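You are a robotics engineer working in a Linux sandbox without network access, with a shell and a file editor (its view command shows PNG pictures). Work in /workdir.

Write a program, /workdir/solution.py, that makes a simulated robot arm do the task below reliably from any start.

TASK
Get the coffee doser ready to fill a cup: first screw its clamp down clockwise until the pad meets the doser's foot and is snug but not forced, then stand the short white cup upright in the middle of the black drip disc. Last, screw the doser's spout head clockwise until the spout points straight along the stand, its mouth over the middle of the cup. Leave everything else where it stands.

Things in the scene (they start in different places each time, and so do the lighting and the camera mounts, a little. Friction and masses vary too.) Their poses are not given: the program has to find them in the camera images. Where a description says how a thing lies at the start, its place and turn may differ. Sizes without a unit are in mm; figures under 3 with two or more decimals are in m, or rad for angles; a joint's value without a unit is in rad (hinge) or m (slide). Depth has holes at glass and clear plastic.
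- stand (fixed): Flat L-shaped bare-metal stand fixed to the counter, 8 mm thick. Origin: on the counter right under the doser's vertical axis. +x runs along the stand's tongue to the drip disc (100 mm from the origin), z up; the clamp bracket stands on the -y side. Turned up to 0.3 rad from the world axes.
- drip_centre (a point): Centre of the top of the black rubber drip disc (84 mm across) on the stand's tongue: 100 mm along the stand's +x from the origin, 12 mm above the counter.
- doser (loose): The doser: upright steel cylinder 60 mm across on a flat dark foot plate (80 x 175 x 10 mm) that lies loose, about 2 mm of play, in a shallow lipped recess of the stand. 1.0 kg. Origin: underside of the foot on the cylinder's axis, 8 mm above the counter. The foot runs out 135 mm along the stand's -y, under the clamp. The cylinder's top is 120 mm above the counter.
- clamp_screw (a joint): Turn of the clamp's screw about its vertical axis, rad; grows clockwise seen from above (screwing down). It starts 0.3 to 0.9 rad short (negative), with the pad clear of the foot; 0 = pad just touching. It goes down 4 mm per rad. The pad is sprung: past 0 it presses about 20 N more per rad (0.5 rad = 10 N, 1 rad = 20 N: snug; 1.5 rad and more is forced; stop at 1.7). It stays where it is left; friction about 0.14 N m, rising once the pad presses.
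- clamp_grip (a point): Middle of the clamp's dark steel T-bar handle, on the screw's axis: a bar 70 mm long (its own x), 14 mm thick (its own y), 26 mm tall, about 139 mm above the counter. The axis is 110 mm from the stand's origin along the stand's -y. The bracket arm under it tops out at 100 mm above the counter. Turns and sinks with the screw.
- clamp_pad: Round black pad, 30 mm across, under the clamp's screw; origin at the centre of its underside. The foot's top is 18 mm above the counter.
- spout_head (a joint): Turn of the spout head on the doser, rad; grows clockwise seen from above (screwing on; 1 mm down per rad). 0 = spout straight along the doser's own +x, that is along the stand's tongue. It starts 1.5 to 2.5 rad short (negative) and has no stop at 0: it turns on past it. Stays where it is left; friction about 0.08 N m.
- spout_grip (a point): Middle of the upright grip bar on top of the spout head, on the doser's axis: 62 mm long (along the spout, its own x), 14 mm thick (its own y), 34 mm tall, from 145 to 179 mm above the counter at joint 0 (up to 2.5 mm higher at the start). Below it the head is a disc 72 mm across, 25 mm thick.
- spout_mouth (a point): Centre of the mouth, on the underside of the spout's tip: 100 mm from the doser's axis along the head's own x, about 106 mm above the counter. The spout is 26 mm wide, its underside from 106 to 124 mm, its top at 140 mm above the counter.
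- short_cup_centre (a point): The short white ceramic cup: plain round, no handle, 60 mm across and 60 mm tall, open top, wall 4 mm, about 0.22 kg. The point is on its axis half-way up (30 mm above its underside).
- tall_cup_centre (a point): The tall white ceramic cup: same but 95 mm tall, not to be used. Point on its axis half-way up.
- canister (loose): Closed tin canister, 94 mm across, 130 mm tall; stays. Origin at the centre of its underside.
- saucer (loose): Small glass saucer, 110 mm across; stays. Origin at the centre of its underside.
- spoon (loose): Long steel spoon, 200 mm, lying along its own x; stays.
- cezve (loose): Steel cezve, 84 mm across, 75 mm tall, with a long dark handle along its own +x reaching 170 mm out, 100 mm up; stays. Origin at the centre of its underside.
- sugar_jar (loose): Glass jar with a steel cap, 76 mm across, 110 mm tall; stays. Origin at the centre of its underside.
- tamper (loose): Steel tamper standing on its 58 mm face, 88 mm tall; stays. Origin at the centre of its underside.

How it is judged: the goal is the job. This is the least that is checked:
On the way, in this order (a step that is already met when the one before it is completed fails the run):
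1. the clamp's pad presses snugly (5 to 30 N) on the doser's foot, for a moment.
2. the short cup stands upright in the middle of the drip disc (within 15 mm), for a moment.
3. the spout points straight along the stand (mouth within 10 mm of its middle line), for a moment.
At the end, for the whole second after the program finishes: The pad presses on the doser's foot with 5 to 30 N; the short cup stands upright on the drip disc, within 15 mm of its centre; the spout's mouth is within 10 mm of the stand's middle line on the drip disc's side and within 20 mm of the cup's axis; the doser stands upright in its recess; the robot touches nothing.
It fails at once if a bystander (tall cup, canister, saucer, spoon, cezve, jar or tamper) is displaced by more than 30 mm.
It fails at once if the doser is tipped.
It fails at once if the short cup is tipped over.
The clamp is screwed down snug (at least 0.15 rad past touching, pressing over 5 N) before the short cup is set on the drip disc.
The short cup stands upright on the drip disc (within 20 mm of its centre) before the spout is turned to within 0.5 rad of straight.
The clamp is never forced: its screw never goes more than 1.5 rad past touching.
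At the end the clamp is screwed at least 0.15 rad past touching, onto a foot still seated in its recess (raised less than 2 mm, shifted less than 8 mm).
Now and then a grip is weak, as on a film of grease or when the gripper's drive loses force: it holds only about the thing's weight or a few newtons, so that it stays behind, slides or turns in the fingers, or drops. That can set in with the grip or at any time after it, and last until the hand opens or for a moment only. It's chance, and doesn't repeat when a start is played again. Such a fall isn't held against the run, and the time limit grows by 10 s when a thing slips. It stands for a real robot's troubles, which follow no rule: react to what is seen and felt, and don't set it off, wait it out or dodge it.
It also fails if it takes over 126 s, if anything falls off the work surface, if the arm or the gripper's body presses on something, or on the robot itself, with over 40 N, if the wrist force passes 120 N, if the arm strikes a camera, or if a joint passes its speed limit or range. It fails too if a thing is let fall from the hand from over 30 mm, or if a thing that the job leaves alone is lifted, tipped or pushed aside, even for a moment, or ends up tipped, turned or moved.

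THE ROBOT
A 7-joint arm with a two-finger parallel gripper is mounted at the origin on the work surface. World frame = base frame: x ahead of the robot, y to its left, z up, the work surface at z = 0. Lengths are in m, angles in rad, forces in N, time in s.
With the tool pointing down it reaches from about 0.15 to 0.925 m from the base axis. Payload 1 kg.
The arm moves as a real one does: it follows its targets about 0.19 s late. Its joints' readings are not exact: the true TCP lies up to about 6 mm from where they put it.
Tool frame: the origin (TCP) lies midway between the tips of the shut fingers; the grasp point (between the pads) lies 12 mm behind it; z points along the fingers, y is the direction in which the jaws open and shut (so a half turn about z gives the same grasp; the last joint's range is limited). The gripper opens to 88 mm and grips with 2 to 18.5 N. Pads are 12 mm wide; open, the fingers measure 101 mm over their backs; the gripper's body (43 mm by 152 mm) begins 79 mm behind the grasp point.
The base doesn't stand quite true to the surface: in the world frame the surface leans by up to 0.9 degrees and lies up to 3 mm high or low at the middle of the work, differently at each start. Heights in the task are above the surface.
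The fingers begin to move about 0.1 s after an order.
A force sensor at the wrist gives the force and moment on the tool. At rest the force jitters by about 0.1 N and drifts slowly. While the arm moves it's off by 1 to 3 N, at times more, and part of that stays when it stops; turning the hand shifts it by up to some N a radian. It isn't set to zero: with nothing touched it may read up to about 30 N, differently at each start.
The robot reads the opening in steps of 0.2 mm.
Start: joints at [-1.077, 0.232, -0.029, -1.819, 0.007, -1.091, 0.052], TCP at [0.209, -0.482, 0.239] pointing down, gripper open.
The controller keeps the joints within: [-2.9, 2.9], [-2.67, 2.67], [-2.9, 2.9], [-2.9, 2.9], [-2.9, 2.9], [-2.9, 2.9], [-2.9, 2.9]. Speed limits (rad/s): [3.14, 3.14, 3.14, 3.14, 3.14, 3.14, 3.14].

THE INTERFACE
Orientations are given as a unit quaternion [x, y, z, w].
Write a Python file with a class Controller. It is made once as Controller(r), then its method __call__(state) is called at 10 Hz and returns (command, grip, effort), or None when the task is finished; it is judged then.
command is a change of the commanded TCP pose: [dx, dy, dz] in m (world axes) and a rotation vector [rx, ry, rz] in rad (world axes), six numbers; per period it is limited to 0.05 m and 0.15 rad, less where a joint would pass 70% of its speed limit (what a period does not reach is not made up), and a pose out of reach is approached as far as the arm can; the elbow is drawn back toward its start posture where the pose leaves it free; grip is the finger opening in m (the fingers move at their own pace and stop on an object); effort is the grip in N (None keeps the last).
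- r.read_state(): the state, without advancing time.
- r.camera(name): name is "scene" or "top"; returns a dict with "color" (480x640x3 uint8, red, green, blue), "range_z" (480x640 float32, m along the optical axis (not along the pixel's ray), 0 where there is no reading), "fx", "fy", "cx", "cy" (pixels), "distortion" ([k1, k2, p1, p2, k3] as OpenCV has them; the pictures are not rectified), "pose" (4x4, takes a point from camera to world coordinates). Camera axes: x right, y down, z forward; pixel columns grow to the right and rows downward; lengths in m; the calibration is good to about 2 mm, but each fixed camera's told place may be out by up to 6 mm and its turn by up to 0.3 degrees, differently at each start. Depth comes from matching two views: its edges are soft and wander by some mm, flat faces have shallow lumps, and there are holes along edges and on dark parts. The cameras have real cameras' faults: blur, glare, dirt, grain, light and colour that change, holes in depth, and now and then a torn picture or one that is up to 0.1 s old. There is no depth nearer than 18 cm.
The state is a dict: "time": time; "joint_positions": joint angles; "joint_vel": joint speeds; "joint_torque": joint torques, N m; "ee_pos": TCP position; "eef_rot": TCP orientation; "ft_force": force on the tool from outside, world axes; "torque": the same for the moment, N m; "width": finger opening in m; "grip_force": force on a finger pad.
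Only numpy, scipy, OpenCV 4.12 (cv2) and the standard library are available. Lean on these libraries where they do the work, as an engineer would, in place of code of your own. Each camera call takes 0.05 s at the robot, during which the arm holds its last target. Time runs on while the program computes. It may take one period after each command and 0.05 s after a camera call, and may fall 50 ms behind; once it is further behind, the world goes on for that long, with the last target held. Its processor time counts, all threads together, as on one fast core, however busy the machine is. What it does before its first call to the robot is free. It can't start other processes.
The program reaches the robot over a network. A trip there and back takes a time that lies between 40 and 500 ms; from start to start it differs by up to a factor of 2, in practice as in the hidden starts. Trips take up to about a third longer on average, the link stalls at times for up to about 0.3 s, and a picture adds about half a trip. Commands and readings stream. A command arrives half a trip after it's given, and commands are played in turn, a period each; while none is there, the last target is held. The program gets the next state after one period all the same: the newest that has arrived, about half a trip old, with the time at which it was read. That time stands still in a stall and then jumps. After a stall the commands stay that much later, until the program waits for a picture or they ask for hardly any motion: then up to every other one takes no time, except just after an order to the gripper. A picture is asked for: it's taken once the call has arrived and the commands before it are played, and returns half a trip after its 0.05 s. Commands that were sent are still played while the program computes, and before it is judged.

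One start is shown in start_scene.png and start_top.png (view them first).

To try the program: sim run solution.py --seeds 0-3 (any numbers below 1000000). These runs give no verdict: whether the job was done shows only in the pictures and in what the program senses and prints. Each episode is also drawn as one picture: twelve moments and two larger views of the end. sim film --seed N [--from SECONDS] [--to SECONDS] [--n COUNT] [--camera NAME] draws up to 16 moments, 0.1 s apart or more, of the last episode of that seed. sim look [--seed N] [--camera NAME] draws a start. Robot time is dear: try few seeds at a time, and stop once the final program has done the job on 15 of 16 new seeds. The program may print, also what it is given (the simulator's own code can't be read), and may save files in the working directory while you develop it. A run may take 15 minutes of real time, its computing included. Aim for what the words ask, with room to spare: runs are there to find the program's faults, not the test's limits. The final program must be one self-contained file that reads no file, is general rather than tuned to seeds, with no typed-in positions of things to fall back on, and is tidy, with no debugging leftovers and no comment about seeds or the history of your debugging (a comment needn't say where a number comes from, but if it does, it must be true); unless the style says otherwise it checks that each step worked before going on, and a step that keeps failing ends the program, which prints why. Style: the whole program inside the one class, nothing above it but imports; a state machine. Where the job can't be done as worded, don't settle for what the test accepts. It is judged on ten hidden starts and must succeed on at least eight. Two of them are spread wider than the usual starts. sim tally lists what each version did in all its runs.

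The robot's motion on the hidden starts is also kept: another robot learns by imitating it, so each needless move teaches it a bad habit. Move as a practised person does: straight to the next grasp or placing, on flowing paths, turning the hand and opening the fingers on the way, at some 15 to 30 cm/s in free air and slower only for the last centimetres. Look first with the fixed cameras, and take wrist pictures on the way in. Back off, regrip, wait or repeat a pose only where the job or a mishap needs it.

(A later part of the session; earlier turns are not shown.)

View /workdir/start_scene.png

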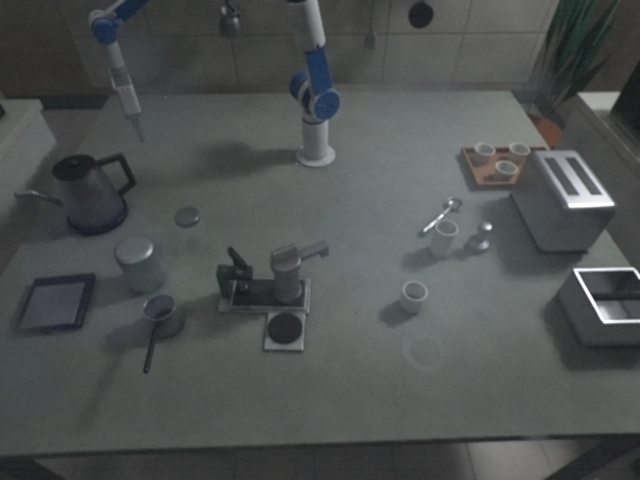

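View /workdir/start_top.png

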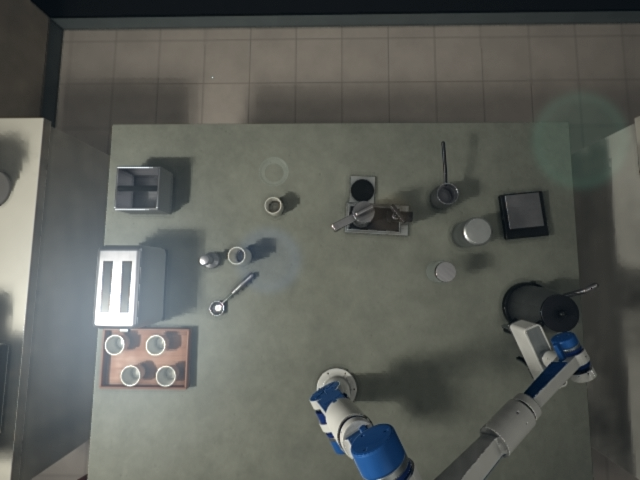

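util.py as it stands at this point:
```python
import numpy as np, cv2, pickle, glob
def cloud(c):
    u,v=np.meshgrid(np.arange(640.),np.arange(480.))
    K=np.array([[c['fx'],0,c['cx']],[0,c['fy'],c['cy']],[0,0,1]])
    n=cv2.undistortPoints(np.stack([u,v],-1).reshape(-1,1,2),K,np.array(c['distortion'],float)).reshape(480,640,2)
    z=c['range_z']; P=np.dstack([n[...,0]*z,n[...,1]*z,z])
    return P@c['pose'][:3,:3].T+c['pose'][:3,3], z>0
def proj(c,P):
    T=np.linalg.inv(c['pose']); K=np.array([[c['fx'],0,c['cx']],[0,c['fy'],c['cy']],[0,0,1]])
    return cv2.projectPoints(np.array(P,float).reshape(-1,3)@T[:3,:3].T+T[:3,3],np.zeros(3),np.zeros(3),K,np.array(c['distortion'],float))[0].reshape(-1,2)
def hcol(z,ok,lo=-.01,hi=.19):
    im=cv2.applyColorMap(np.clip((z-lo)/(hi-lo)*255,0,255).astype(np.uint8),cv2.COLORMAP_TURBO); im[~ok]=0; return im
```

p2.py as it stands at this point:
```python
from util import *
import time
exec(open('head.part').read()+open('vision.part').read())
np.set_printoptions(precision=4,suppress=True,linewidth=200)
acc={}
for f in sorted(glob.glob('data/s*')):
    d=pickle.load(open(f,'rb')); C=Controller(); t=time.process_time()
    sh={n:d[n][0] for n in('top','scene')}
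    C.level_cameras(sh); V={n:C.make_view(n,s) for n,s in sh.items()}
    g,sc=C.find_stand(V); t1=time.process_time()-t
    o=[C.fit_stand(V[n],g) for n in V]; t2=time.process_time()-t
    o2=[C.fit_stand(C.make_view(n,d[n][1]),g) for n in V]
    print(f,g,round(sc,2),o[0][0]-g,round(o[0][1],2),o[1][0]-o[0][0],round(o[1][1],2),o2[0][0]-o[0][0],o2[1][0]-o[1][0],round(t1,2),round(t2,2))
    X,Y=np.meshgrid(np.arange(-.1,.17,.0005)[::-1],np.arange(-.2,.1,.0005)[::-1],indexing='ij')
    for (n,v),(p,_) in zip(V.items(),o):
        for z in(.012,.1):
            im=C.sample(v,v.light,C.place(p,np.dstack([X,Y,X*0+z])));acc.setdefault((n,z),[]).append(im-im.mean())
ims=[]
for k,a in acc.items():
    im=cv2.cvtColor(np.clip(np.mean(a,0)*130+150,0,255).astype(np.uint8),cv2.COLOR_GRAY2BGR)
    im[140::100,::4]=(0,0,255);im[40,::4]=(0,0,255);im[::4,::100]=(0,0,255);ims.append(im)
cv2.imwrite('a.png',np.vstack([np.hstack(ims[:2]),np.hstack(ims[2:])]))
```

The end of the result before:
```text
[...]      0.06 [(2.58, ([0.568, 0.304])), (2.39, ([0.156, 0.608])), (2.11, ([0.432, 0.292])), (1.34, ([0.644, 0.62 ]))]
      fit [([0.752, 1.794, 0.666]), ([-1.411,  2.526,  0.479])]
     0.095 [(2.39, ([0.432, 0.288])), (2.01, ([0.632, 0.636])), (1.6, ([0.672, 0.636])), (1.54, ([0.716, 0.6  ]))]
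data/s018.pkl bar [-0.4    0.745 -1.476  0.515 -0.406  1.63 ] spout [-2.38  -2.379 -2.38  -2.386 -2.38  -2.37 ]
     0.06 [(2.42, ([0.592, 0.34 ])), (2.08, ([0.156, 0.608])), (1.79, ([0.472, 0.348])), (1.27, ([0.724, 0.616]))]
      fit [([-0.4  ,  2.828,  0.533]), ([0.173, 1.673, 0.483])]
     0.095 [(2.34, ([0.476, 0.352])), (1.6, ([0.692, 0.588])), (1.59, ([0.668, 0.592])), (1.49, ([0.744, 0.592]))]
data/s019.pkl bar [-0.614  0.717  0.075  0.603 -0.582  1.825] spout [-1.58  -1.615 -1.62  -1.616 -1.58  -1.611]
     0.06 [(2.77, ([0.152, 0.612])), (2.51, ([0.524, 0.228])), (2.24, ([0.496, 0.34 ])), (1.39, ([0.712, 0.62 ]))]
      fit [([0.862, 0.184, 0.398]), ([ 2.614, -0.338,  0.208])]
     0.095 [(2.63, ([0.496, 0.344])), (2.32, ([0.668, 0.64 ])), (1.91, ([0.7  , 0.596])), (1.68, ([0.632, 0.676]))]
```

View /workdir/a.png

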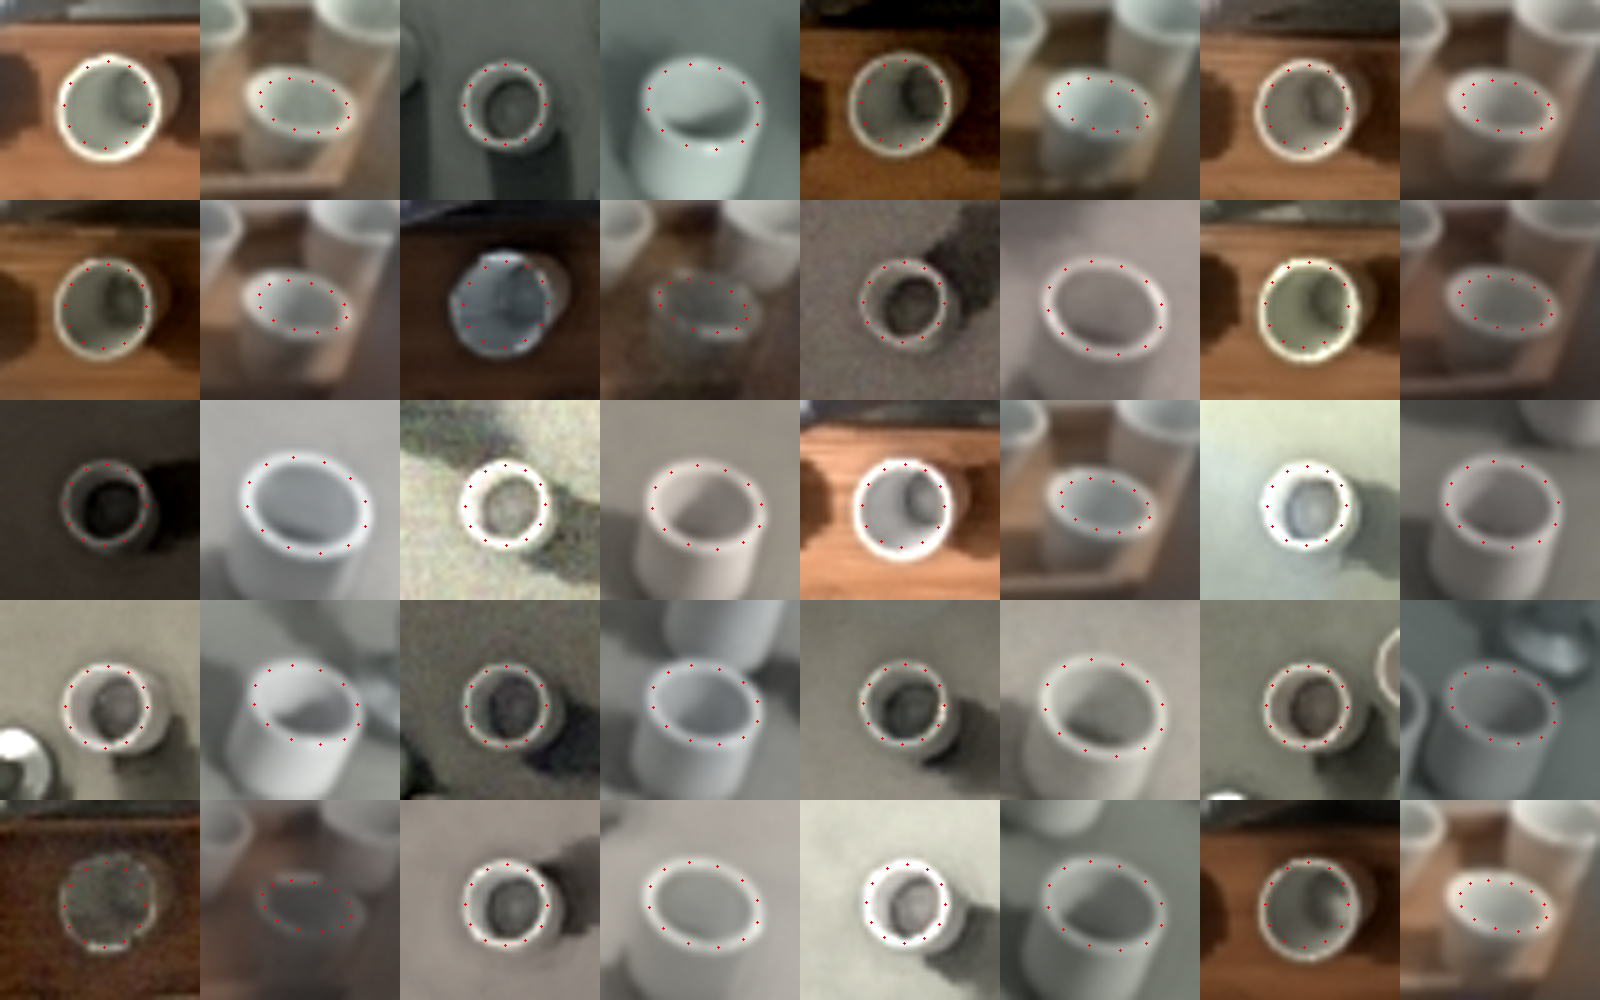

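```bash
cd /workdir; cat > p4.py <<'E'
from util import *
import time
exec(open('head.part').read()+open('vision.part').read())
np.set_printoptions(precision=3,suppress=True,linewidth=200)
ims=[]
for f in sorted(glob.glob('data/s*')):
    d=pickle.load(open(f,'rb')); C=Controller(); t=time.process_time()
    sh={n:d[n][0] for n in('top','scene')}
    C.level_cameras(sh); V={n:C.make_view(n,s) for n,s in sh.items()}
    g,sc=C.find_stand(V)
    C.stand_seen={n:C.fit_stand(V[n],g)[0] for n in V}; C.stand=np.mean(list(C.stand_seen.values()),0)
    o=[]
    for n,v in V.items():
        s=C.stand_seen[n]
        p=v.points[(v.height>.12)&(v.height<.17)]-C.place(s,C.SCREW); p=p[np.hypot(p[:,0],p[:,1])<.045]
        z=((p[:,0]+1j*p[:,1])**2).sum(); o+=[s[2]-np.angle(z)/2,len(p),abs(z)/(p[:,:2]**2).sum()]
    t=C.fit_bar({'scene':V['scene']},-.3,1.2)[0]
    print(f,np.array(o),round(t,3))
    v=V['scene'];s=C.stand_seen['scene'];c=C.place(s,C.SCREW)
    u,w=C.project(v,c+[0,0,.13]);u=int(u)-25;w=int(w)-25
    im=cv2.resize(v.shot['color'][w:w+50,u:u+50,::-1],None,fx=6,fy=6,interpolation=cv2.INTER_CUBIC)
    im=np.clip(im*(110/im.mean()),0,255).astype(np.uint8)
    for tt,col in((t,(0,0,255)),(o[0],(0,255,0)),(o[3],(255,100,0))):
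      for a,b in zip(*C.project(v,C.place((c[0],c[1],s[2]-tt),[(x,y,.154) for x in(-.035,.035) for y in(-.007,.007)]))): cv2.circle(im,(int((a-u+.5)*6),int((b-w+.5)*6)),2,col,-1)
    ims.append(im)
cv2.imwrite('a.png',np.vstack([np.hstack(ims[i:i+5]) for i in range(0,20,5)]))
E
python3 p4.py
```

View /workdir/a.png

```text
data/s000.pkl [-0.615 91.     0.808 -0.473 83.     0.807] -0.541
data/s001.pkl [ -0.533  82.      0.788  -0.445 168.      0.654] -0.494
data/s002.pkl [ -0.752  75.      0.749  -0.702 125.      0.898] -0.67
data/s003.pkl [ -0.62   90.      0.713  -0.437 102.      0.912] -0.505
data/s004.pkl [-0.424 50.     0.83  -0.315 93.     0.897] -0.289
data/s005.pkl [ -0.907  54.      0.941  -0.801 154.      0.7  ] -0.819
data/s006.pkl [-0.677 92.     0.698 -0.357 95.     0.935] -0.415
data/s007.pkl [ -0.478  67.      0.839  -0.442 119.      0.95 ] -0.398
data/s008.pkl [ -0.933  77.      0.732  -0.744 201.      0.753] -0.73
data/s009.pkl [ -0.942  82.      0.856  -0.8   162.      0.721] -0.727
data/s010.pkl [-0.811 59.     0.818 -0.535 69.     0.896] -0.445
data/s011.pkl [ -0.42  100.      0.768  -0.366 129.      0.923] -0.345
data/s012.pkl [ -0.525  60.      0.831  -0.334 106.      0.925] -0.309
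data/s013.pkl [-0.388 59.     0.844 -0.482 70.     0.917] -0.512
data/s014.pkl [ -0.883  66.      0.754  -0.519 138.      0.833] -0.459
data/s015.pkl [-0.718 86.     0.692 -0.62  77.     0.827] -0.432
data/s016.pkl [ -0.889  82.      0.77   -0.789 144.      0.899] -0.771
data/s017.pkl [ -0.457  85.      0.791  -0.392 131.      0.937] -0.358
data/s018.pkl [-0.769 75.     0.839 -0.383 85.     0.921] -0.406
data/s019.pkl [ -0.798  32.      0.784  -0.578 143.      0.86 ] -0.582
```

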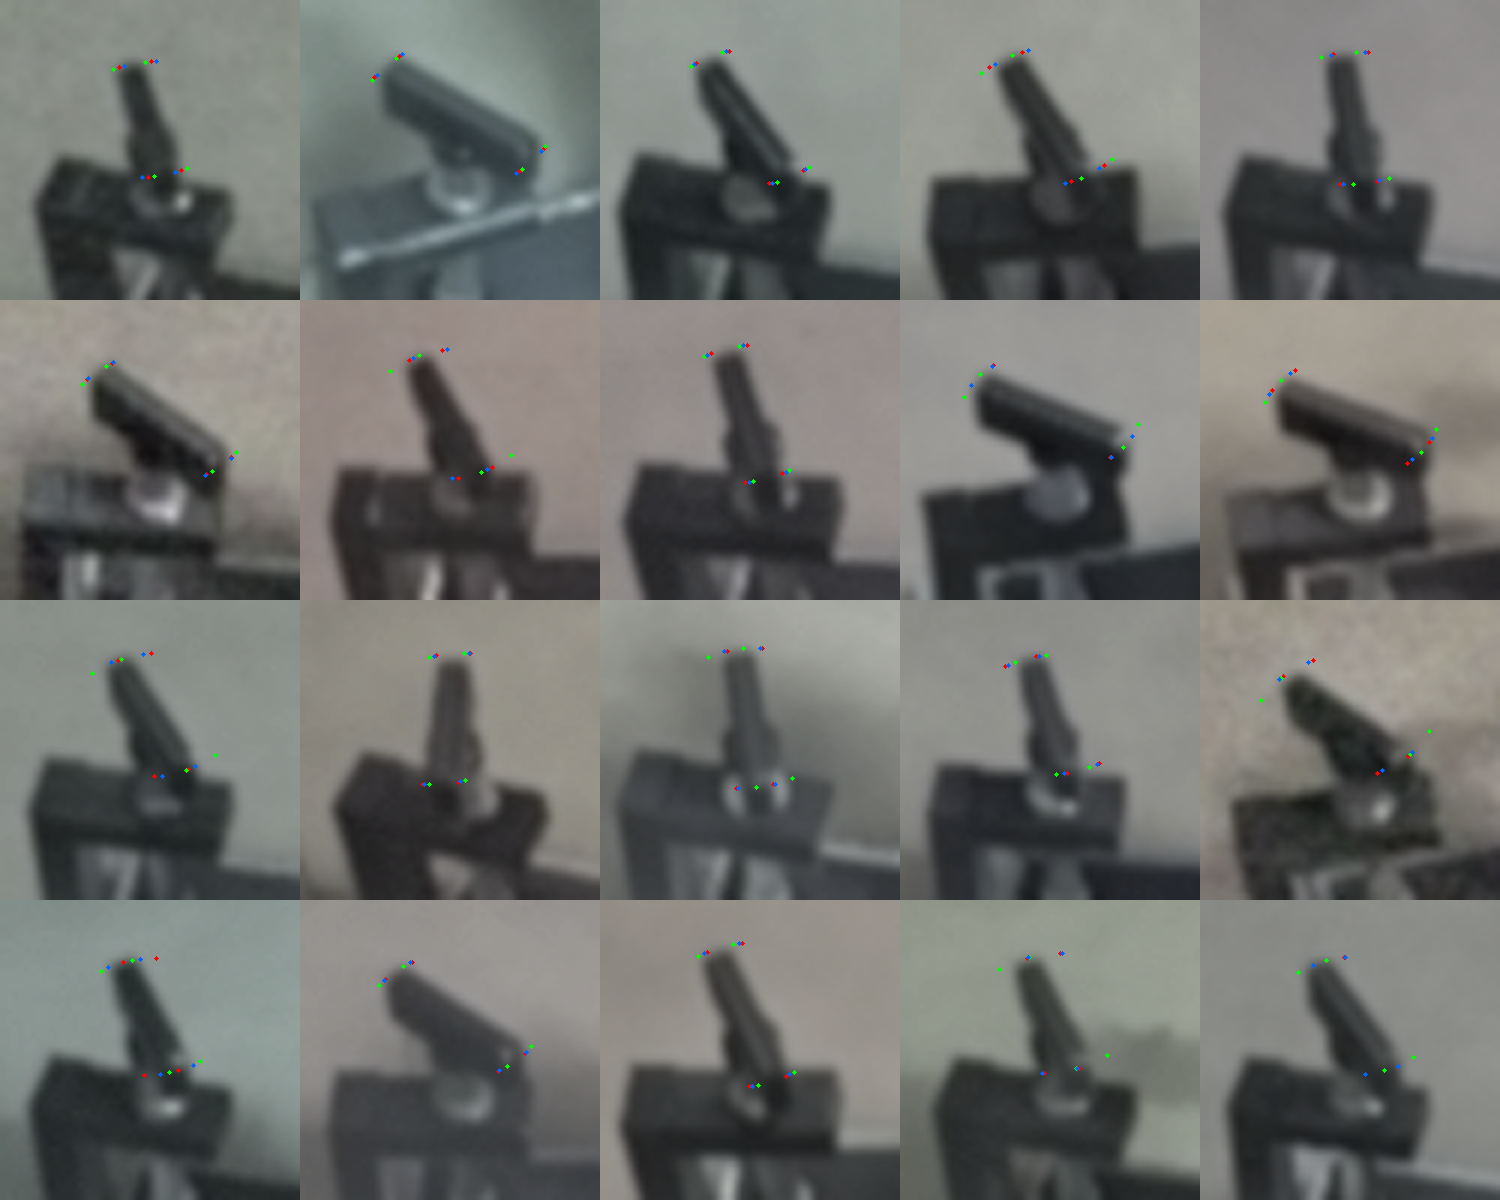

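```bash
cd /workdir; python3 - <<'E'
h=open('head.part').read().replace("def __init__(self):","def __init__(self,r):\n        self.r=r;self.g=None;self.log=[];self.grip=.088;self.eff=18.5;self.tag=''")
open('exp.py','w').write(h+open('vision.part').read()+'''
    def __call__(s,st):
        s.st=st
        if s.g is None: s.g=s.run()
        try: d=next(s.g)
        except StopIteration:
            import pickle,time; pickle.dump(s.log,open('data/exp_%d.pkl'%int(1000*s.stand[0]),'wb')); return None
        s.cmd=s.cmd+d
        s.log.append((s.tag,dict(st),s.cmd.copy(),s.grip))
        return [d[0],d[1],d[2],0,0,d[3]],s.grip,s.eff
    def go(s,t,n,tag):
        s.tag=tag;d=np.array(t)-s.cmd;u=np.linspace(0,1,n+1);u=u*u*(3-2*u)
        for k in np.diff(u): yield d*k
    def wait(s,n,tag):
        s.tag=tag
        for i in range(n): yield np.zeros(4)
    def run(s):
        q=s.st['eef_rot'];s.cmd=np.r_[s.st['ee_pos'],2*np.arctan2(q[1],q[0])]
        sh={n:s.r.camera(n) for n in('top','scene')}
        s.level_cameras(sh); V={n:s.make_view(n,x) for n,x in sh.items()}
        g,sc=s.find_stand(V)
        s.stand_seen={n:s.fit_stand(V[n],g)[0] for n in V}; s.stand=np.mean(list(s.stand_seen.values()),0)
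        t=s.fit_bar({'scene':V['scene']},-.3,1.2)[0]
        p=s.origin+s.lean.apply(s.place(s.stand,s.SCREW)+[0,0,.134-.004*t]); yaw=s.stand[2]-t
        print(p,t,s.stand_seen)
        s.grip=.05
        yield from s.go([p[0],p[1],.2,yaw],25,'over')
        yield from s.go([*p,yaw],10,'down')
        yield from s.wait(10,'rest')
        s.grip=0
        yield from s.wait(15,'close')
        n=np.array([-np.sin(yaw),np.cos(yaw),0,0])
        yield from s.go(s.cmd+.002*n,1,'step'); yield from s.wait(9,'step')
        yield from s.go(s.cmd-.004*n,1,'step2'); yield from s.wait(9,'step2')
        yield from s.go(s.cmd+.002*n,1,'step3'); yield from s.wait(9,'step3')
        yield from s.go(s.cmd+np.array([0,0,-.004,-1])*(.9-t),35,'turn')
        yield from s.wait(10,'rest2')
        s.grip=.05
        yield from s.wait(12,'open')
''')
E
sim run exp.py --seeds 1-1; cat > sh.py <<'E'
import pickle,sys,numpy as np
from scipy.spatial.transform import Rotation as R
np.set_printoptions(precision=1,suppress=True,linewidth=220,sign=' ')
L=pickle.load(open(sys.argv[1],'rb'))
f0=L[0][1]['ft_force'];m0=L[0][1]['torque']
for tag,s,c,g in L:
    M=R.from_quat(s['eef_rot']).as_matrix(); yaw=np.arctan2(M[1,0],M[0,0])
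    print('%-6s %.2f'%(tag,s['time']),1000*(s['ee_pos']-c[:3]),'yaw %.3f %.3f'%(c[3],yaw),'F',s['ft_force']-f0,'M',100*(s['torque']-m0),'w %.1f %.1f'%(1000*s['width'],s['grip_force']),'q7 %.2f t7 %.3f'%(s['joint_positions'][6],s['joint_torque'][6]))
E
python3 sh.py data/exp_*.pkl; ls pics
```

```text
seed 1: ran (17.17 s, 0.22 s of it while the program computed)
  peaks (forces smoothed over 0.04 s; joint_speed as a share of its limit): {'wrist_N': 10.2, 'joint_speed': 0.17}
  printed:
    [0.6079678  0.01984544 0.13383363] -0.49375 {'top': array([0.57144206, 0.12983683, 0.27982732]), 'scene': array([0.57913536, 0.12181743, 0.29150435])}
seed 1 drawn, picture: /workdir/pics/film_21_1.png
1 run
over   0.00 [-1.9 -2.3  0.2] yaw -1.152 -1.161 F [ 0.  0.  0.] M [ 0.  0.  0.] w 88.1 0.0 q7 0.05 t7 0.004
over   0.98 [-7.2 -9.1  0.7] yaw -1.126 -1.161 F [-0.1  0.1 -0. ] M [-0.1  0.7 -0.3] w 88.1 0.0 q7 0.05 t7 -0.002
over   1.02 [-15.9 -19.9   1.5] yaw -1.084 -1.161 F [ 0.1  0.1  0.1] M [-0.2  0.8 -0.8] w 88.1 0.0 q7 0.05 t7 -0.000
over   1.18 [-27.4 -34.4   2.6] yaw -1.028 -1.161 F [-0.   0.1  0.1] M [-0.2 -0.  -0.5] w 88.1 0.0 q7 0.05 t7 -0.018
over   1.27 [-41.4 -52.    4.3] yaw -0.959 -1.160 F [ 0.1  0.2  0.4] M [-1.   0.1 -0.5] w 80.6 0.0 q7 0.05 t7 -0.067
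over   1.37 [-57.1 -71.6   6. ] yaw -0.879 -1.155 F [ 0.3  0.2  0.7] M [-1.7  1.9 -0.5] w 64.9 0.0 q7 0.05 t7 -0.071
over   1.44 [-73.  -91.7   7.5] yaw -0.790 -1.143 F [ 1.6  0.6 -0.8] M [-1.2  1.1 -0.4] w 53.7 0.0 q7 0.04 t7 -0.067
over   1.59 [ -82.3 -103.9    8.2] yaw -0.692 -1.092 F [-1.3  2.1 -1.2] M [-0.9  1.6 -0.9] w 50.1 0.0 q7 0.03 t7 -0.068
over   1.67 [ -95.9 -121.2    9.6] yaw -0.588 -1.055 F [-2.   2.  -0.1] M [-1.5  1.7 -1.5] w 50.1 0.0 q7 0.02 t7 -0.069
over   1.78 [-103.1 -130.8   10.4] yaw -0.478 -0.982 F [-1.3  1.2  1.1] M [-0.8  2.1 -1.9] w 49.9 0.0 q7 -0.01 t7 -0.075
over   1.88 [-112.2 -142.6   11.3] yaw -0.365 -0.914 F [ 0.5  1.9  2.8] M [-0.9  2.2 -1.8] w 49.9 0.0 q7 -0.03 t7 -0.068
over   1.98 [-116.9 -148.9   11.8] yaw -0.249 -0.823 F [-0.4  1.   0.5] M [-1.7  2.  -2.8] w 49.9 0.0 q7 -0.06 t7 -0.071
over   2.06 [-126.5 -161.1   12.8] yaw -0.133 -0.754 F [-1.1  1.6  0.5] M [-0.4  2.8 -2.9] w 49.9 0.0 q7 -0.08 t7 -0.062
over   2.17 [-128.  -163.2   13. ] yaw -0.017 -0.646 F [ 2.7  2.7 -1.4] M [-1.2  2.9 -3.6] w 49.9 0.0 q7 -0.11 t7 -0.068
over   2.24 [-135.1 -172.2   13.7] yaw 0.096 -0.567 F [ 4.4  3.3 -1.6] M [-1.8  3.4 -3.4] w 49.9 0.0 q7 -0.13 t7 -0.066
over   2.38 [-125.6 -160.4   12.8] yaw 0.206 -0.411 F [ 1.8  2.7  1.5] M [-1.5  4.3 -3.7] w 49.9 0.0 q7 -0.17 t7 -0.064
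over   2.47 [-127.6 -162.9   13.5] yaw 0.310 -0.316 F [ 1.6  1.4 -0. ] M [-1.7  4.2 -4.5] w 49.9 0.0 q7 -0.19 t7 -0.073
over   2.56 [-126.7 -160.7   13.6] yaw 0.408 -0.210 F [ 1.4  4.7 -2.4] M [-1.6  3.9 -4.9] w 49.9 0.0 q7 -0.21 t7 -0.070
over   2.68 [-116.5 -146.5   12.1] yaw 0.498 -0.066 F [ 1.2  1.4  1.8] M [-2.2  4.4 -5.4] w 49.9 0.0 q7 -0.25 t7 -0.069
over   2.78 [-109.6 -137.8   11.5] yaw 0.578 0.048 F [ 1.   4.   3.8] M [-2.2  4.5 -4.7] w 49.9 0.0 q7 -0.28 t7 -0.067
over   2.89 [ -99.7 -125.5   10.6] yaw 0.646 0.164 F [ 0.4  5.3  0.4] M [-3.3  3.8 -4.8] w 49.9 0.0 q7 -0.31 t7 -0.064
over   2.94 [-100.8 -126.6   10.7] yaw 0.702 0.216 F [-0.3  2.8  1.4] M [-3.5  4.6 -5.1] w 49.9 0.0 q7 -0.33 t7 -0.072
over   3.02 [ -93.9 -117.8   10.1] yaw 0.744 0.292 F [ 0.7  3.8 -1.3] M [-3.2  4.4 -4.7] w 49.9 0.0 q7 -0.35 t7 -0.072
over   3.18 [-66.9 -83.3   7.5] yaw 0.770 0.451 F [ 0.6  4.3 -0.5] M [-3.8  4.8 -4.1] w 49.9 0.0 q7 -0.40 t7 -0.067
over   3.28 [-51.6 -63.7   6.1] yaw 0.779 0.535 F [ 1.4  5.9 -1.2] M [-3.7  3.7 -4.2] w 49.9 0.0 q7 -0.43 t7 -0.067
down   3.38 [-37.7 -45.8   6.5] yaw 0.779 0.603 F [-0.3  4.4 -1.2] M [-3.9  4.2 -4.8] w 49.9 0.0 q7 -0.46 t7 -0.063
down   3.48 [-23.9 -28.2  10.2] yaw 0.779 0.670 F [ 0.8  5.4 -0.8] M [-3.9  4.4 -3.9] w 49.9 0.0 q7 -0.49 t7 -0.065
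down   3.58 [-13.4 -15.3  16.5] yaw 0.779 0.719 F [-0.6  4.7 -1.9] M [-5.2  3.5 -3.4] w 49.9 0.0 q7 -0.51 t7 -0.069
down   3.68 [-6.  -5.8 24.6] yaw 0.779 0.753 F [-0.6  5.5 -1.4] M [-4.2  3.7 -3.3] w 49.9 0.0 q7 -0.53 t7 -0.057
down   3.79 [-2.  -2.  33.5] yaw 0.779 0.771 F [ 0.5  5.8 -0. ] M [-5.6  4.  -3.4] w 49.9 0.0 q7 -0.54 t7 -0.063
down   3.88 [-1.1 -1.3 42. ] yaw 0.779 0.776 F [-0.8  5.8 -0.5] M [-5.9  6.7 -3.5] w 49.9 0.0 q7 -0.55 t7 -0.063
down   3.98 [ 0.  -1.  47.4] yaw 0.779 0.778 F [-0.7  5.9 -0.2] M [-6.2  5.  -3.8] w 49.9 0.0 q7 -0.56 t7 -0.063
down   4.06 [ 1.1 -0.9 51. ] yaw 0.779 0.778 F [ 0.4  6.1  0.4] M [-6.9  4.  -3.2] w 49.9 0.0 q7 -0.56 t7 -0.063
down   4.18 [ 0.9 -0.8 45.9] yaw 0.779 0.779 F [-0.6  5.2  0.2] M [-5.9  4.5 -4. ] w 49.9 0.0 q7 -0.56 t7 -0.065
down   4.28 [ 0.4 -0.7 38.7] yaw 0.779 0.779 F [ 0.2  5.7 -0.2] M [-6.8  4.6 -3.5] w 49.9 0.0 q7 -0.56 t7 -0.067
rest   4.39 [ 0.4 -0.6 29. ] yaw 0.779 0.779 F [-0.4  5.5  1.6] M [-5.7  4.4 -3.4] w 49.9 0.0 q7 -0.56 t7 -0.063
rest   4.47 [ 0.3 -0.6 21.5] yaw 0.779 0.779 F [-0.1  5.6  0.4] M [-5.9  4.4 -4. ] w 49.9 0.0 q7 -0.57 t7 -0.065
rest   4.58 [ 0.1 -0.5 12.6] yaw 0.779 0.779 F [ 0.3  4.9  0.8] M [-5.3  4.1 -3.8] w 49.9 0.0 q7 -0.57 t7 -0.069
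rest   4.67 [ 0.  -0.5  7.2] yaw 0.779 0.779 F [ 0.3  4.7 -0.6] M [-5.7  5.2 -3.2] w 49.9 0.0 q7 -0.57 t7 -0.071
rest   4.77 [ 0.  -0.5  3.1] yaw 0.779 0.780 F [ 0.   5.4 -0. ] M [-6.2  4.8 -3.6] w 49.9 0.0 q7 -0.57 t7 -0.066
rest   4.87 [-0.  -0.5  1.2] yaw 0.779 0.780 F [ 0.1  5.6  0.1] M [-5.7  4.5 -4. ] w 49.9 0.0 q7 -0.58 t7 -0.063
rest   4.98 [-0.6 -0.5  0.2] yaw 0.779 0.780 F [-0.5  5.   0.5] M [-5.8  4.7 -3.7] w 49.9 0.0 q7 -0.58 t7 -0.064
rest   5.08 [-0.9 -0.5 -0.1] yaw 0.779 0.780 F [-0.4  5.7  0.1] M [-6.2  4.7 -3.6] w 49.9 0.0 q7 -0.59 t7 -0.061
rest   5.17 [-0.4 -0.5  0.1] yaw 0.779 0.780 F [-0.2  5.3  0.3] M [-5.6  5.  -3.6] w 49.9 0.0 q7 -0.59 t7 -0.063
rest   5.28 [-0.1 -0.5  0.3] yaw 0.779 0.780 F [ 0.   5.5  0.3] M [-6.3  4.2 -2.9] w 49.9 0.0 q7 -0.59 t7 -0.070
close  5.38 [-0.  -0.5  0.3] yaw 0.779 0.779 F [-0.3  5.5  0.2] M [-5.1  4.4 -3.8] w 49.9 0.0 q7 -0.60 t7 -0.065
close  5.47 [ 0.1 -0.5  0.3] yaw 0.779 0.779 F [-0.3  5.6  0.2] M [-6.2  5.4 -3.6] w 49.9 0.0 q7 -0.60 t7 -0.060
close  5.57 [ 0.1 -0.5  0.4] yaw 0.779 0.779 F [-0.   5.7  0.4] M [-5.4  4.5 -4. ] w 49.9 0.0 q7 -0.60 t7 -0.070
close  5.67 [ 0.1 -0.5  0.4] yaw 0.779 0.779 F [-0.3  5.5  0.2] M [-5.2  4.8 -3.7] w 49.9 0.0 q7 -0.61 t7 -0.064
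close  5.78 [ 0.2 -0.5  0.4] yaw 0.779 0.779 F [-0.1  5.5  0.1] M [-5.8  4.1 -3.9] w 49.4 0.0 q7 -0.61 t7 -0.063
close  5.88 [ 0.2 -0.5  0.4] yaw 0.779 0.779 F [-0.3  5.4  0.2] M [-5.7  4.6 -3.3] w 37.0 0.0 q7 -0.61 t7 -0.064
close  5.98 [ 0.1 -0.4  0.4] yaw 0.779 0.779 F [-0.4  5.   0.4] M [ 27.1  31.5   0.5] w 17.6 2.2 q7 -0.62 t7 -0.054
close  6.08 [-1.   0.7  0.3] yaw 0.779 0.781 F [-3.3  6.5  2.9] M [ 31.2  71.4   5.1] w 14.2 18.2 q7 -0.62 t7 0.022
close  6.17 [-1.   0.7  0.3] yaw 0.779 0.781 F [-4.   6.9  2.9] M [ 36.7  78.7   5.5] w 14.2 18.2 q7 -0.62 t7 0.017
close  6.28 [-1.   0.7  0.2] yaw 0.779 0.781 F [-5.   7.5  3.6] M [ 44.4  98.4   5.8] w 14.2 18.3 q7 -0.63 t7 0.023
close  6.35 [-1.   0.7  0.3] yaw 0.779 0.781 F [-5.2  7.4  3.8] M [  45.7  100.6    5.8] w 14.2 18.3 q7 -0.63 t7 0.021
close  6.47 [-1.   0.7  0.3] yaw 0.779 0.781 F [-5.   7.6  3.9] M [  45.3  100.     5.8] w 14.2 18.3 q7 -0.63 t7 0.026
close  6.58 [-1.   0.7  0.2] yaw 0.779 0.781 F [-5.3  7.6  4. ] M [ 46.4  99.7   6.2] w 14.2 18.3 q7 -0.63 t7 0.016
close  6.67 [-1.   0.7  0.3] yaw 0.779 0.781 F [-5.3  7.5  4.1] M [  45.4  101.3    5.6] w 14.2 18.3 q7 -0.63 t7 0.022
close  6.78 [-1.   0.7  0.3] yaw 0.779 0.781 F [-5.2  7.5  3.9] M [  45.9  100.6    5.3] w 14.2 18.3 q7 -0.64 t7 0.013
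step   6.87 [ 0.4 -0.8  0.2] yaw 0.779 0.781 F [-5.2  7.5  3.9] M [  45.8  101.     6.4] w 14.2 18.3 q7 -0.64 t7 0.024
step   6.99 [ 0.4 -0.8  0.3] yaw 0.779 0.781 F [-5.2  7.6  3.8] M [  45.5  101.1    6.2] w 14.2 18.3 q7 -0.64 t7 0.020
step   7.08 [ 0.4 -0.8  0.3] yaw 0.779 0.781 F [-5.3  7.6  4.1] M [  45.3  100.7    5.4] w 14.2 18.3 q7 -0.64 t7 0.026
step   7.18 [ 0.4 -0.8  0.2] yaw 0.779 0.781 F [-5.3  7.4  3.9] M [  45.6  100.4    5.4] w 14.2 18.3 q7 -0.65 t7 0.023
step   7.28 [ 0.4 -0.8  0.3] yaw 0.779 0.781 F [-4.9  7.1  3.6] M [ 43.1  97.4   5.9] w 14.2 18.3 q7 -0.65 t7 0.024
step   7.37 [ 0.4 -0.8  0.3] yaw 0.779 0.780 F [-4.7  6.7  2.8] M [ 32.1  88.2   6. ] w 14.2 18.3 q7 -0.65 t7 0.024
step   7.46 [ 0.4 -0.7  0.3] yaw 0.779 0.780 F [-4.   6.4  2. ] M [ 28.9  81.3   7.1] w 14.2 18.3 q7 -0.65 t7 0.036
step   7.55 [ 0.4 -0.7  0.3] yaw 0.779 0.780 F [-3.4  6.3  0.7] M [ 27.   68.6   7. ] w 14.2 18.3 q7 -0.65 t7 0.041
step   7.69 [ 0.4 -0.7  0.3] yaw 0.779 0.779 F [-2.2  6.2  0.9] M [ 26.   46.6   7.2] w 14.2 18.3 q7 -0.65 t7 0.036
step   7.78 [ 0.4 -0.8  0.3] yaw 0.779 0.779 F [-2.1  6.1  0.9] M [ 25.2  46.5   7.8] w 14.2 18.3 q7 -0.65 t7 0.040
step2  7.86 [-2.4  2.1  0.3] yaw 0.779 0.779 F [-1.9  6.1  0.8] M [ 22.9  45.    7.5] w 14.2 18.3 q7 -0.65 t7 0.047
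step2  7.92 [-2.4  2.1  0.3] yaw 0.779 0.779 F [-2.1  6.1  0.7] M [ 22.4  43.7   7. ] w 14.2 18.3 q7 -0.65 t7 0.046
step2  8.07 [-2.4  2.1  0.3] yaw 0.779 0.779 F [-1.8  6.1  0.5] M [ 19.8  42.4   8. ] w 14.2 18.3 q7 -0.66 t7 0.044
step2  8.18 [-2.4  2.1  0.3] yaw 0.779 0.779 F [-1.3  5.9  0.1] M [ 18.3  35.8   7.5] w 14.2 18.3 q7 -0.66 t7 0.044
step2  8.27 [-2.4  2.1  0.3] yaw 0.779 0.779 F [-1.7  6.  -0. ] M [ 21.6  37.8   7.2] w 14.2 18.3 q7 -0.66 t7 0.041
step2  8.37 [-2.4  2.1  0.3] yaw 0.779 0.780 F [-5.5  7.7  3.5] M [  48.4  102.4    6.3] w 14.2 18.3 q7 -0.66 t7 0.032
step2  8.49 [-2.4  2.1  0.2] yaw 0.779 0.781 F [-7.6  8.6  5.1] M [  61.2  144.4    4.9] w 14.2 18.2 q7 -0.67 t7 0.019
step2  8.55 [-2.4  2.1  0.3] yaw 0.779 0.781 F [-8.   8.7  5.5] M [  62.7  148.5    4.6] w 14.2 18.2 q7 -0.67 t7 0.010
step2  8.68 [-2.4  2.1  0.3] yaw 0.779 0.782 F [-8.2  8.6  5.5] M [  63.3  151.5    4.7] w 14.2 18.2 q7 -0.67 t7 0.008
step2  8.77 [-2.4  2.1  0.3] yaw 0.779 0.782 F [-8.1  8.5  5.6] M [  63.1  152.5    4.5] w 14.2 18.2 q7 -0.67 t7 0.015
step3  8.88 [-1.   0.6  0.2] yaw 0.779 0.782 F [-8.3  8.6  5.6] M [  63.   152.3    4.3] w 14.2 18.2 q7 -0.67 t7 0.007
step3  8.97 [-1.   0.6  0.3] yaw 0.779 0.782 F [-8.4  8.7  5.5] M [  63.   152.7    4.7] w 14.2 18.2 q7 -0.67 t7 0.001
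step3  9.08 [-1.   0.6  0.3] yaw 0.779 0.782 F [-8.3  8.7  5.6] M [  63.   152.3    4.5] w 14.2 18.2 q7 -0.67 t7 0.007
step3  9.18 [-1.   0.6  0.3] yaw 0.779 0.782 F [-8.2  8.6  5.6] M [  62.8  153.     4.5] w 14.2 18.2 q7 -0.67 t7 0.006
step3  9.28 [-1.   0.7  0.3] yaw 0.779 0.782 F [-7.6  8.5  4.9] M [  59.7  140.2    4.1] w 14.2 18.2 q7 -0.67 t7 0.010
step3  9.38 [-1.   0.6  0.3] yaw 0.779 0.781 F [-6.8  7.6  3.2] M [  45.5  122.3    5.1] w 14.2 18.2 q7 -0.67 t7 0.046
step3  9.48 [-1.   0.6  0.3] yaw 0.779 0.781 F [-6.3  7.5  2.3] M [  42.5  117.5    5.4] w 14.2 18.2 q7 -0.67 t7 0.026
step3  9.56 [-1.   0.6  0.3] yaw 0.779 0.781 F [-5.8  7.3  1.7] M [  40.6  112.2    5.6] w 14.2 18.2 q7 -0.67 t7 0.021
step3  9.67 [-1.   0.6  0.3] yaw 0.779 0.780 F [-5.6  7.4  1.6] M [  40.8  106.9    6. ] w 14.2 18.2 q7 -0.67 t7 0.024
step3  9.78 [-1.   0.6  0.3] yaw 0.779 0.780 F [-5.1  7.3  2. ] M [ 41.   98.9   6. ] w 14.2 18.2 q7 -0.67 t7 0.024
turn   9.88 [-1.   0.6  0.3] yaw 0.776 0.781 F [-4.8  7.3  2.3] M [ 40.7  92.8   5.6] w 14.2 18.2 q7 -0.68 t7 0.019
turn   9.98 [-1.   0.7  0.3] yaw 0.766 0.781 F [-4.9  7.6  2.6] M [ 44.2  93.5   5.5] w 14.2 18.2 q7 -0.68 t7 0.022
turn   10.08 [-1.   0.6  0.4] yaw 0.750 0.781 F [-4.9  7.6  3. ] M [ 45.3  95.5   5.6] w 14.2 18.2 q7 -0.68 t7 0.017
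turn   10.18 [-1.   0.6  0.5] yaw 0.729 0.781 F [-5.1  7.6  2.9] M [ 46.3  96.2   6.2] w 14.2 18.2 q7 -0.68 t7 0.021
turn   10.27 [-1.   0.6  0.6] yaw 0.702 0.780 F [-4.9  7.6  2.9] M [ 46.4  96.6   5.7] w 14.2 18.2 q7 -0.68 t7 0.022
turn   10.38 [-1.   0.6  0.7] yaw 0.671 0.779 F [-5.   7.6  3. ] M [ 45.9  97.6   7.3] w 14.2 18.3 q7 -0.68 t7 0.169
turn   10.49 [-1.   0.6  0.8] yaw 0.634 0.772 F [-4.6  7.3  2.6] M [ 44.9  94.    7.6] w 14.2 18.3 q7 -0.67 t7 0.172
turn   10.58 [-1.   0.6  0.9] yaw 0.594 0.760 F [-4.6  7.7  2.6] M [ 44.5  93.4   7.7] w 14.2 18.3 q7 -0.66 t7 0.178
turn   10.68 [-0.9  0.5  1.1] yaw 0.550 0.743 F [-4.9  6.8  2.8] M [ 42.7  91.1   7.6] w 14.2 18.3 q7 -0.65 t7 0.179
turn   10.72 [-0.9  0.5  1.2] yaw 0.503 0.736 F [-5.1  7.1  2.8] M [ 43.2  93.3   7.7] w 14.2 18.3 q7 -0.64 t7 0.181
turn   10.88 [-0.8  0.4  1.3] yaw 0.453 0.694 F [-4.9  7.4  2.9] M [ 41.9  92.8   8.1] w 14.2 18.3 q7 -0.60 t7 0.190
turn   10.98 [-0.7  0.3  1.3] yaw 0.400 0.659 F [-4.2  6.9  3. ] M [ 40.7  89.6   8. ] w 14.2 18.3 q7 -0.57 t7 0.193
turn   11.09 [-0.6  0.2  1.4] yaw 0.345 0.618 F [-4.6  6.3  2.7] M [ 37.7  84.7   8.3] w 14.2 18.3 q7 -0.54 t7 0.193
turn   11.18 [-0.5  0.   1.5] yaw 0.289 0.584 F [-4.2  6.5  2.4] M [ 34.6  81.1   8.6] w 14.2 18.4 q7 -0.50 t7 0.197
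turn   11.28 [-0.4 -0.1  1.5] yaw 0.231 0.535 F [-3.4  7.2  2.2] M [ 31.   77.5   8.2] w 14.2 18.4 q7 -0.46 t7 0.198
turn   11.38 [-0.3 -0.3  1.6] yaw 0.172 0.491 F [-2.8  6.6  2.3] M [ 27.9  73.    8.5] w 14.2 18.4 q7 -0.42 t7 0.200
turn   11.46 [-0.2 -0.4  1.7] yaw 0.112 0.450 F [-2.5  5.8  1.3] M [ 25.1  69.5   8.3] w 14.2 18.4 q7 -0.38 t7 0.205
turn   11.53 [-0.1 -0.6  1.8] yaw 0.053 0.410 F [-2.6  5.   1.5] M [ 21.3  66.7   9.2] w 14.2 18.4 q7 -0.35 t7 0.211
turn   11.65 [-0.1 -0.8  1.8] yaw -0.007 0.347 F [-2.6  4.8  1.4] M [ 16.6  62.3   9.8] w 14.2 18.4 q7 -0.29 t7 0.216
turn   11.77 [ 0.  -1.1  1.7] yaw -0.066 0.281 F [-1.8  5.1  1.7] M [ 11.3  58.4   9.4] w 14.2 18.4 q7 -0.23 t7 0.219
turn   11.83 [ 0.1 -1.2  1.8] yaw -0.124 0.242 F [-1.9  4.9  2. ] M [  8.9  56.4   8.8] w 14.2 18.4 q7 -0.20 t7 0.216
turn   11.94 [ 0.1 -1.4  1.8] yaw -0.180 0.179 F [-1.1  4.1  1.3] M [  4.   54.6  10.7] w 14.2 18.5 q7 -0.14 t7 0.233
turn   12.08 [ 0.2 -1.8  1.7] yaw -0.235 0.095 F [-0.6  4.2 -0.5] M [-2.7 52.6 12. ] w 14.2 18.5 q7 -0.06 t7 0.252
turn   12.18 [ 0.2 -2.   1.7] yaw -0.288 0.035 F [-1.4  4.   1.4] M [-6.1 52.2 13.3] w 14.2 18.6 q7 -0.01 t7 0.257
turn   12.28 [ 0.2 -2.2  1.7] yaw -0.338 -0.024 F [-1.   3.2  0.3] M [-11.1  51.5  14.1] w 14.2 18.6 q7 0.05 t7 0.275
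turn   12.37 [ 0.2 -2.5  1.7] yaw -0.385 -0.073 F [-1.2  2.5  0.5] M [-14.5  52.   15.6] w 14.2 18.7 q7 0.09 t7 0.288
turn   12.47 [ 0.2 -2.7  1.6] yaw -0.429 -0.130 F [-1.4  3.   1.5] M [-18.1  52.2  17. ] w 14.2 18.8 q7 0.15 t7 0.294
turn   12.57 [ 0.2 -2.9  1.6] yaw -0.469 -0.191 F [-0.6  2.4  1.5] M [-21.6  53.7  18.9] w 14.2 18.8 q7 0.20 t7 0.316
turn   12.67 [ 0.1 -3.1  1.5] yaw -0.505 -0.241 F [-0.7  1.8  2. ] M [-25.   55.1  19.6] w 14.2 18.9 q7 0.25 t7 0.323
turn   12.78 [ 0.1 -3.3  1.4] yaw -0.537 -0.297 F [-1.5  1.2  1.8] M [-27.5  56.5  20.9] w 14.2 19.0 q7 0.30 t7 0.337
turn   12.89 [ 0.  -3.6  1.3] yaw -0.564 -0.355 F [-0.7  1.2  1.2] M [-31.   59.6  21.9] w 14.2 19.0 q7 0.36 t7 0.349
turn   12.96 [-0.  -3.7  1.3] yaw -0.585 -0.385 F [-0.9  1.6  1.9] M [-32.3  60.4  23.1] w 14.2 19.1 q7 0.39 t7 0.350
turn   13.07 [-0.1 -3.9  1.2] yaw -0.601 -0.436 F [-1.5  1.5  1.5] M [-34.2  63.4  24.5] w 14.4 19.1 q7 0.43 t7 0.359
turn   13.16 [-0.1 -4.   1.1] yaw -0.611 -0.469 F [-2.   0.9  1.7] M [-36.6  65.4  24.4] w 14.4 19.2 q7 0.47 t7 0.368
turn   13.29 [-0.2 -4.2  0.9] yaw -0.614 -0.515 F [-1.4  1.1  1.4] M [-37.7  68.1  26.3] w 14.4 19.2 q7 0.51 t7 0.382
rest2  13.38 [-0.2 -4.2  0.8] yaw -0.614 -0.541 F [-2.   0.4  1.4] M [-47.5  74.5  26.3] w 14.4 19.3 q7 0.54 t7 0.383
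rest2  13.48 [-0.3 -4.3  0.7] yaw -0.614 -0.569 F [-3.3 -1.8  0.2] M [-64.6  86.5  28.4] w 14.4 19.4 q7 0.56 t7 0.403
rest2  13.57 [-0.3 -4.4  0.6] yaw -0.614 -0.589 F [-3.4 -2.1  1. ] M [-74.1  96.8  28.5] w 14.4 19.4 q7 0.58 t7 0.398
rest2  13.68 [-0.3 -4.4  0.5] yaw -0.614 -0.604 F [-5.6 -1.9  5.4] M [-67.9 143.7  27.1] w 14.4 19.3 q7 0.60 t7 0.377
rest2  13.79 [-0.4 -4.5  0.5] yaw -0.614 -0.612 F [-5.7 -1.8  5.2] M [-69.3 141.7  27.6] w 14.4 19.3 q7 0.61 t7 0.378
rest2  13.88 [-0.4 -4.5  0.5] yaw -0.614 -0.615 F [-5.5 -2.   5.1] M [-70.3 135.7  27.5] w 14.4 19.3 q7 0.62 t7 0.380
rest2  13.96 [-0.4 -4.5  0.5] yaw -0.614 -0.617 F [-5.5 -1.7  4.8] M [-70.3 131.6  28.2] w 14.4 19.3 q7 0.62 t7 0.382
rest2  14.02 [-0.4 -4.5  0.5] yaw -0.614 -0.617 F [-5.5 -1.9  4.8] M [-70.6 134.1  28.5] w 14.4 19.3 q7 0.62 t7 0.390
rest2  14.15 [-0.4 -4.5  0.5] yaw -0.614 -0.617 F [-5.4 -1.8  4.9] M [-70.7 133.8  28.7] w 14.4 19.4 q7 0.63 t7 0.395
rest2  14.22 [-0.4 -4.5  0.5] yaw -0.614 -0.617 F [-5.5 -1.8  4.8] M [-70.1 133.3  28.9] w 14.4 19.4 q7 0.63 t7 0.395
open   14.38 [-0.4 -4.5  0.5] yaw -0.614 -0.618 F [-5.6 -1.7  5.1] M [-70.5 132.9  29.4] w 14.4 19.4 q7 0.63 t7 0.396
open   14.47 [-0.4 -4.5  0.5] yaw -0.614 -0.618 F [-5.5 -1.7  4.9] M [-70.4 133.2  28.4] w 14.4 19.4 q7 0.64 t7 0.397
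open   14.58 [-0.3 -4.5  0.5] yaw -0.614 -0.618 F [-5.7 -1.8  4.9] M [-70.3 133.6  28.5] w 14.4 19.4 q7 0.64 t7 0.398
open   14.69 [-0.4 -4.5  0.5] yaw -0.614 -0.618 F [-5.5 -1.9  4.9] M [-69.6 132.9  28.7] w 14.4 19.4 q7 0.64 t7 0.393
open   14.78 [-0.1 -4.4  0.5] yaw -0.614 -0.620 F [-3.3 -2.   3.4] M [-49.8 100.1  -4.6] w 15.1 2.4 q7 0.65 t7 0.050
open   14.89 [ 2.  -0.3 -0.1] yaw -0.614 -0.617 F [ 1.4  1.2  0.3] M [-0.2  4.7 -3.7] w 30.1 0.0 q7 0.65 t7 0.063
open   14.96 [ 2.3  0.9  0.1] yaw -0.614 -0.614 F [ 0.9  1.3 -0.2] M [-0.4  2.7 -4. ] w 42.1 0.0 q7 0.65 t7 0.064
open   15.04 [ 2.3  0.8  0.6] yaw -0.614 -0.614 F [ 1.3  1.3  0.2] M [-0.9  2.5 -3.2] w 48.6 0.0 q7 0.65 t7 0.063
open   15.17 [ 1.4  0.1  0.6] yaw -0.614 -0.614 F [ 0.9  1.2 -0. ] M [-1.   3.1 -3.4] w 49.9 0.0 q7 0.65 t7 0.062
open   15.27 [ 0.9 -0.2  0.5] yaw -0.614 -0.614 F [ 1.   1.7  0. ] M [-1.   3.4 -3.5] w 49.9 0.0 q7 0.66 t7 0.064
open   15.33 [ 0.7 -0.3  0.5] yaw -0.614 -0.614 F [ 1.1  1.3 -0.2] M [-0.6  2.7 -3.4] w 49.9 0.0 q7 0.66 t7 0.062
open   15.48 [ 0.4 -0.5  0.5] yaw -0.614 -0.614 F [ 1.2  1.3  0. ] M [-0.5  2.9 -3.3] w 49.9 0.0 q7 0.66 t7 0.064
film_21_1.png
```

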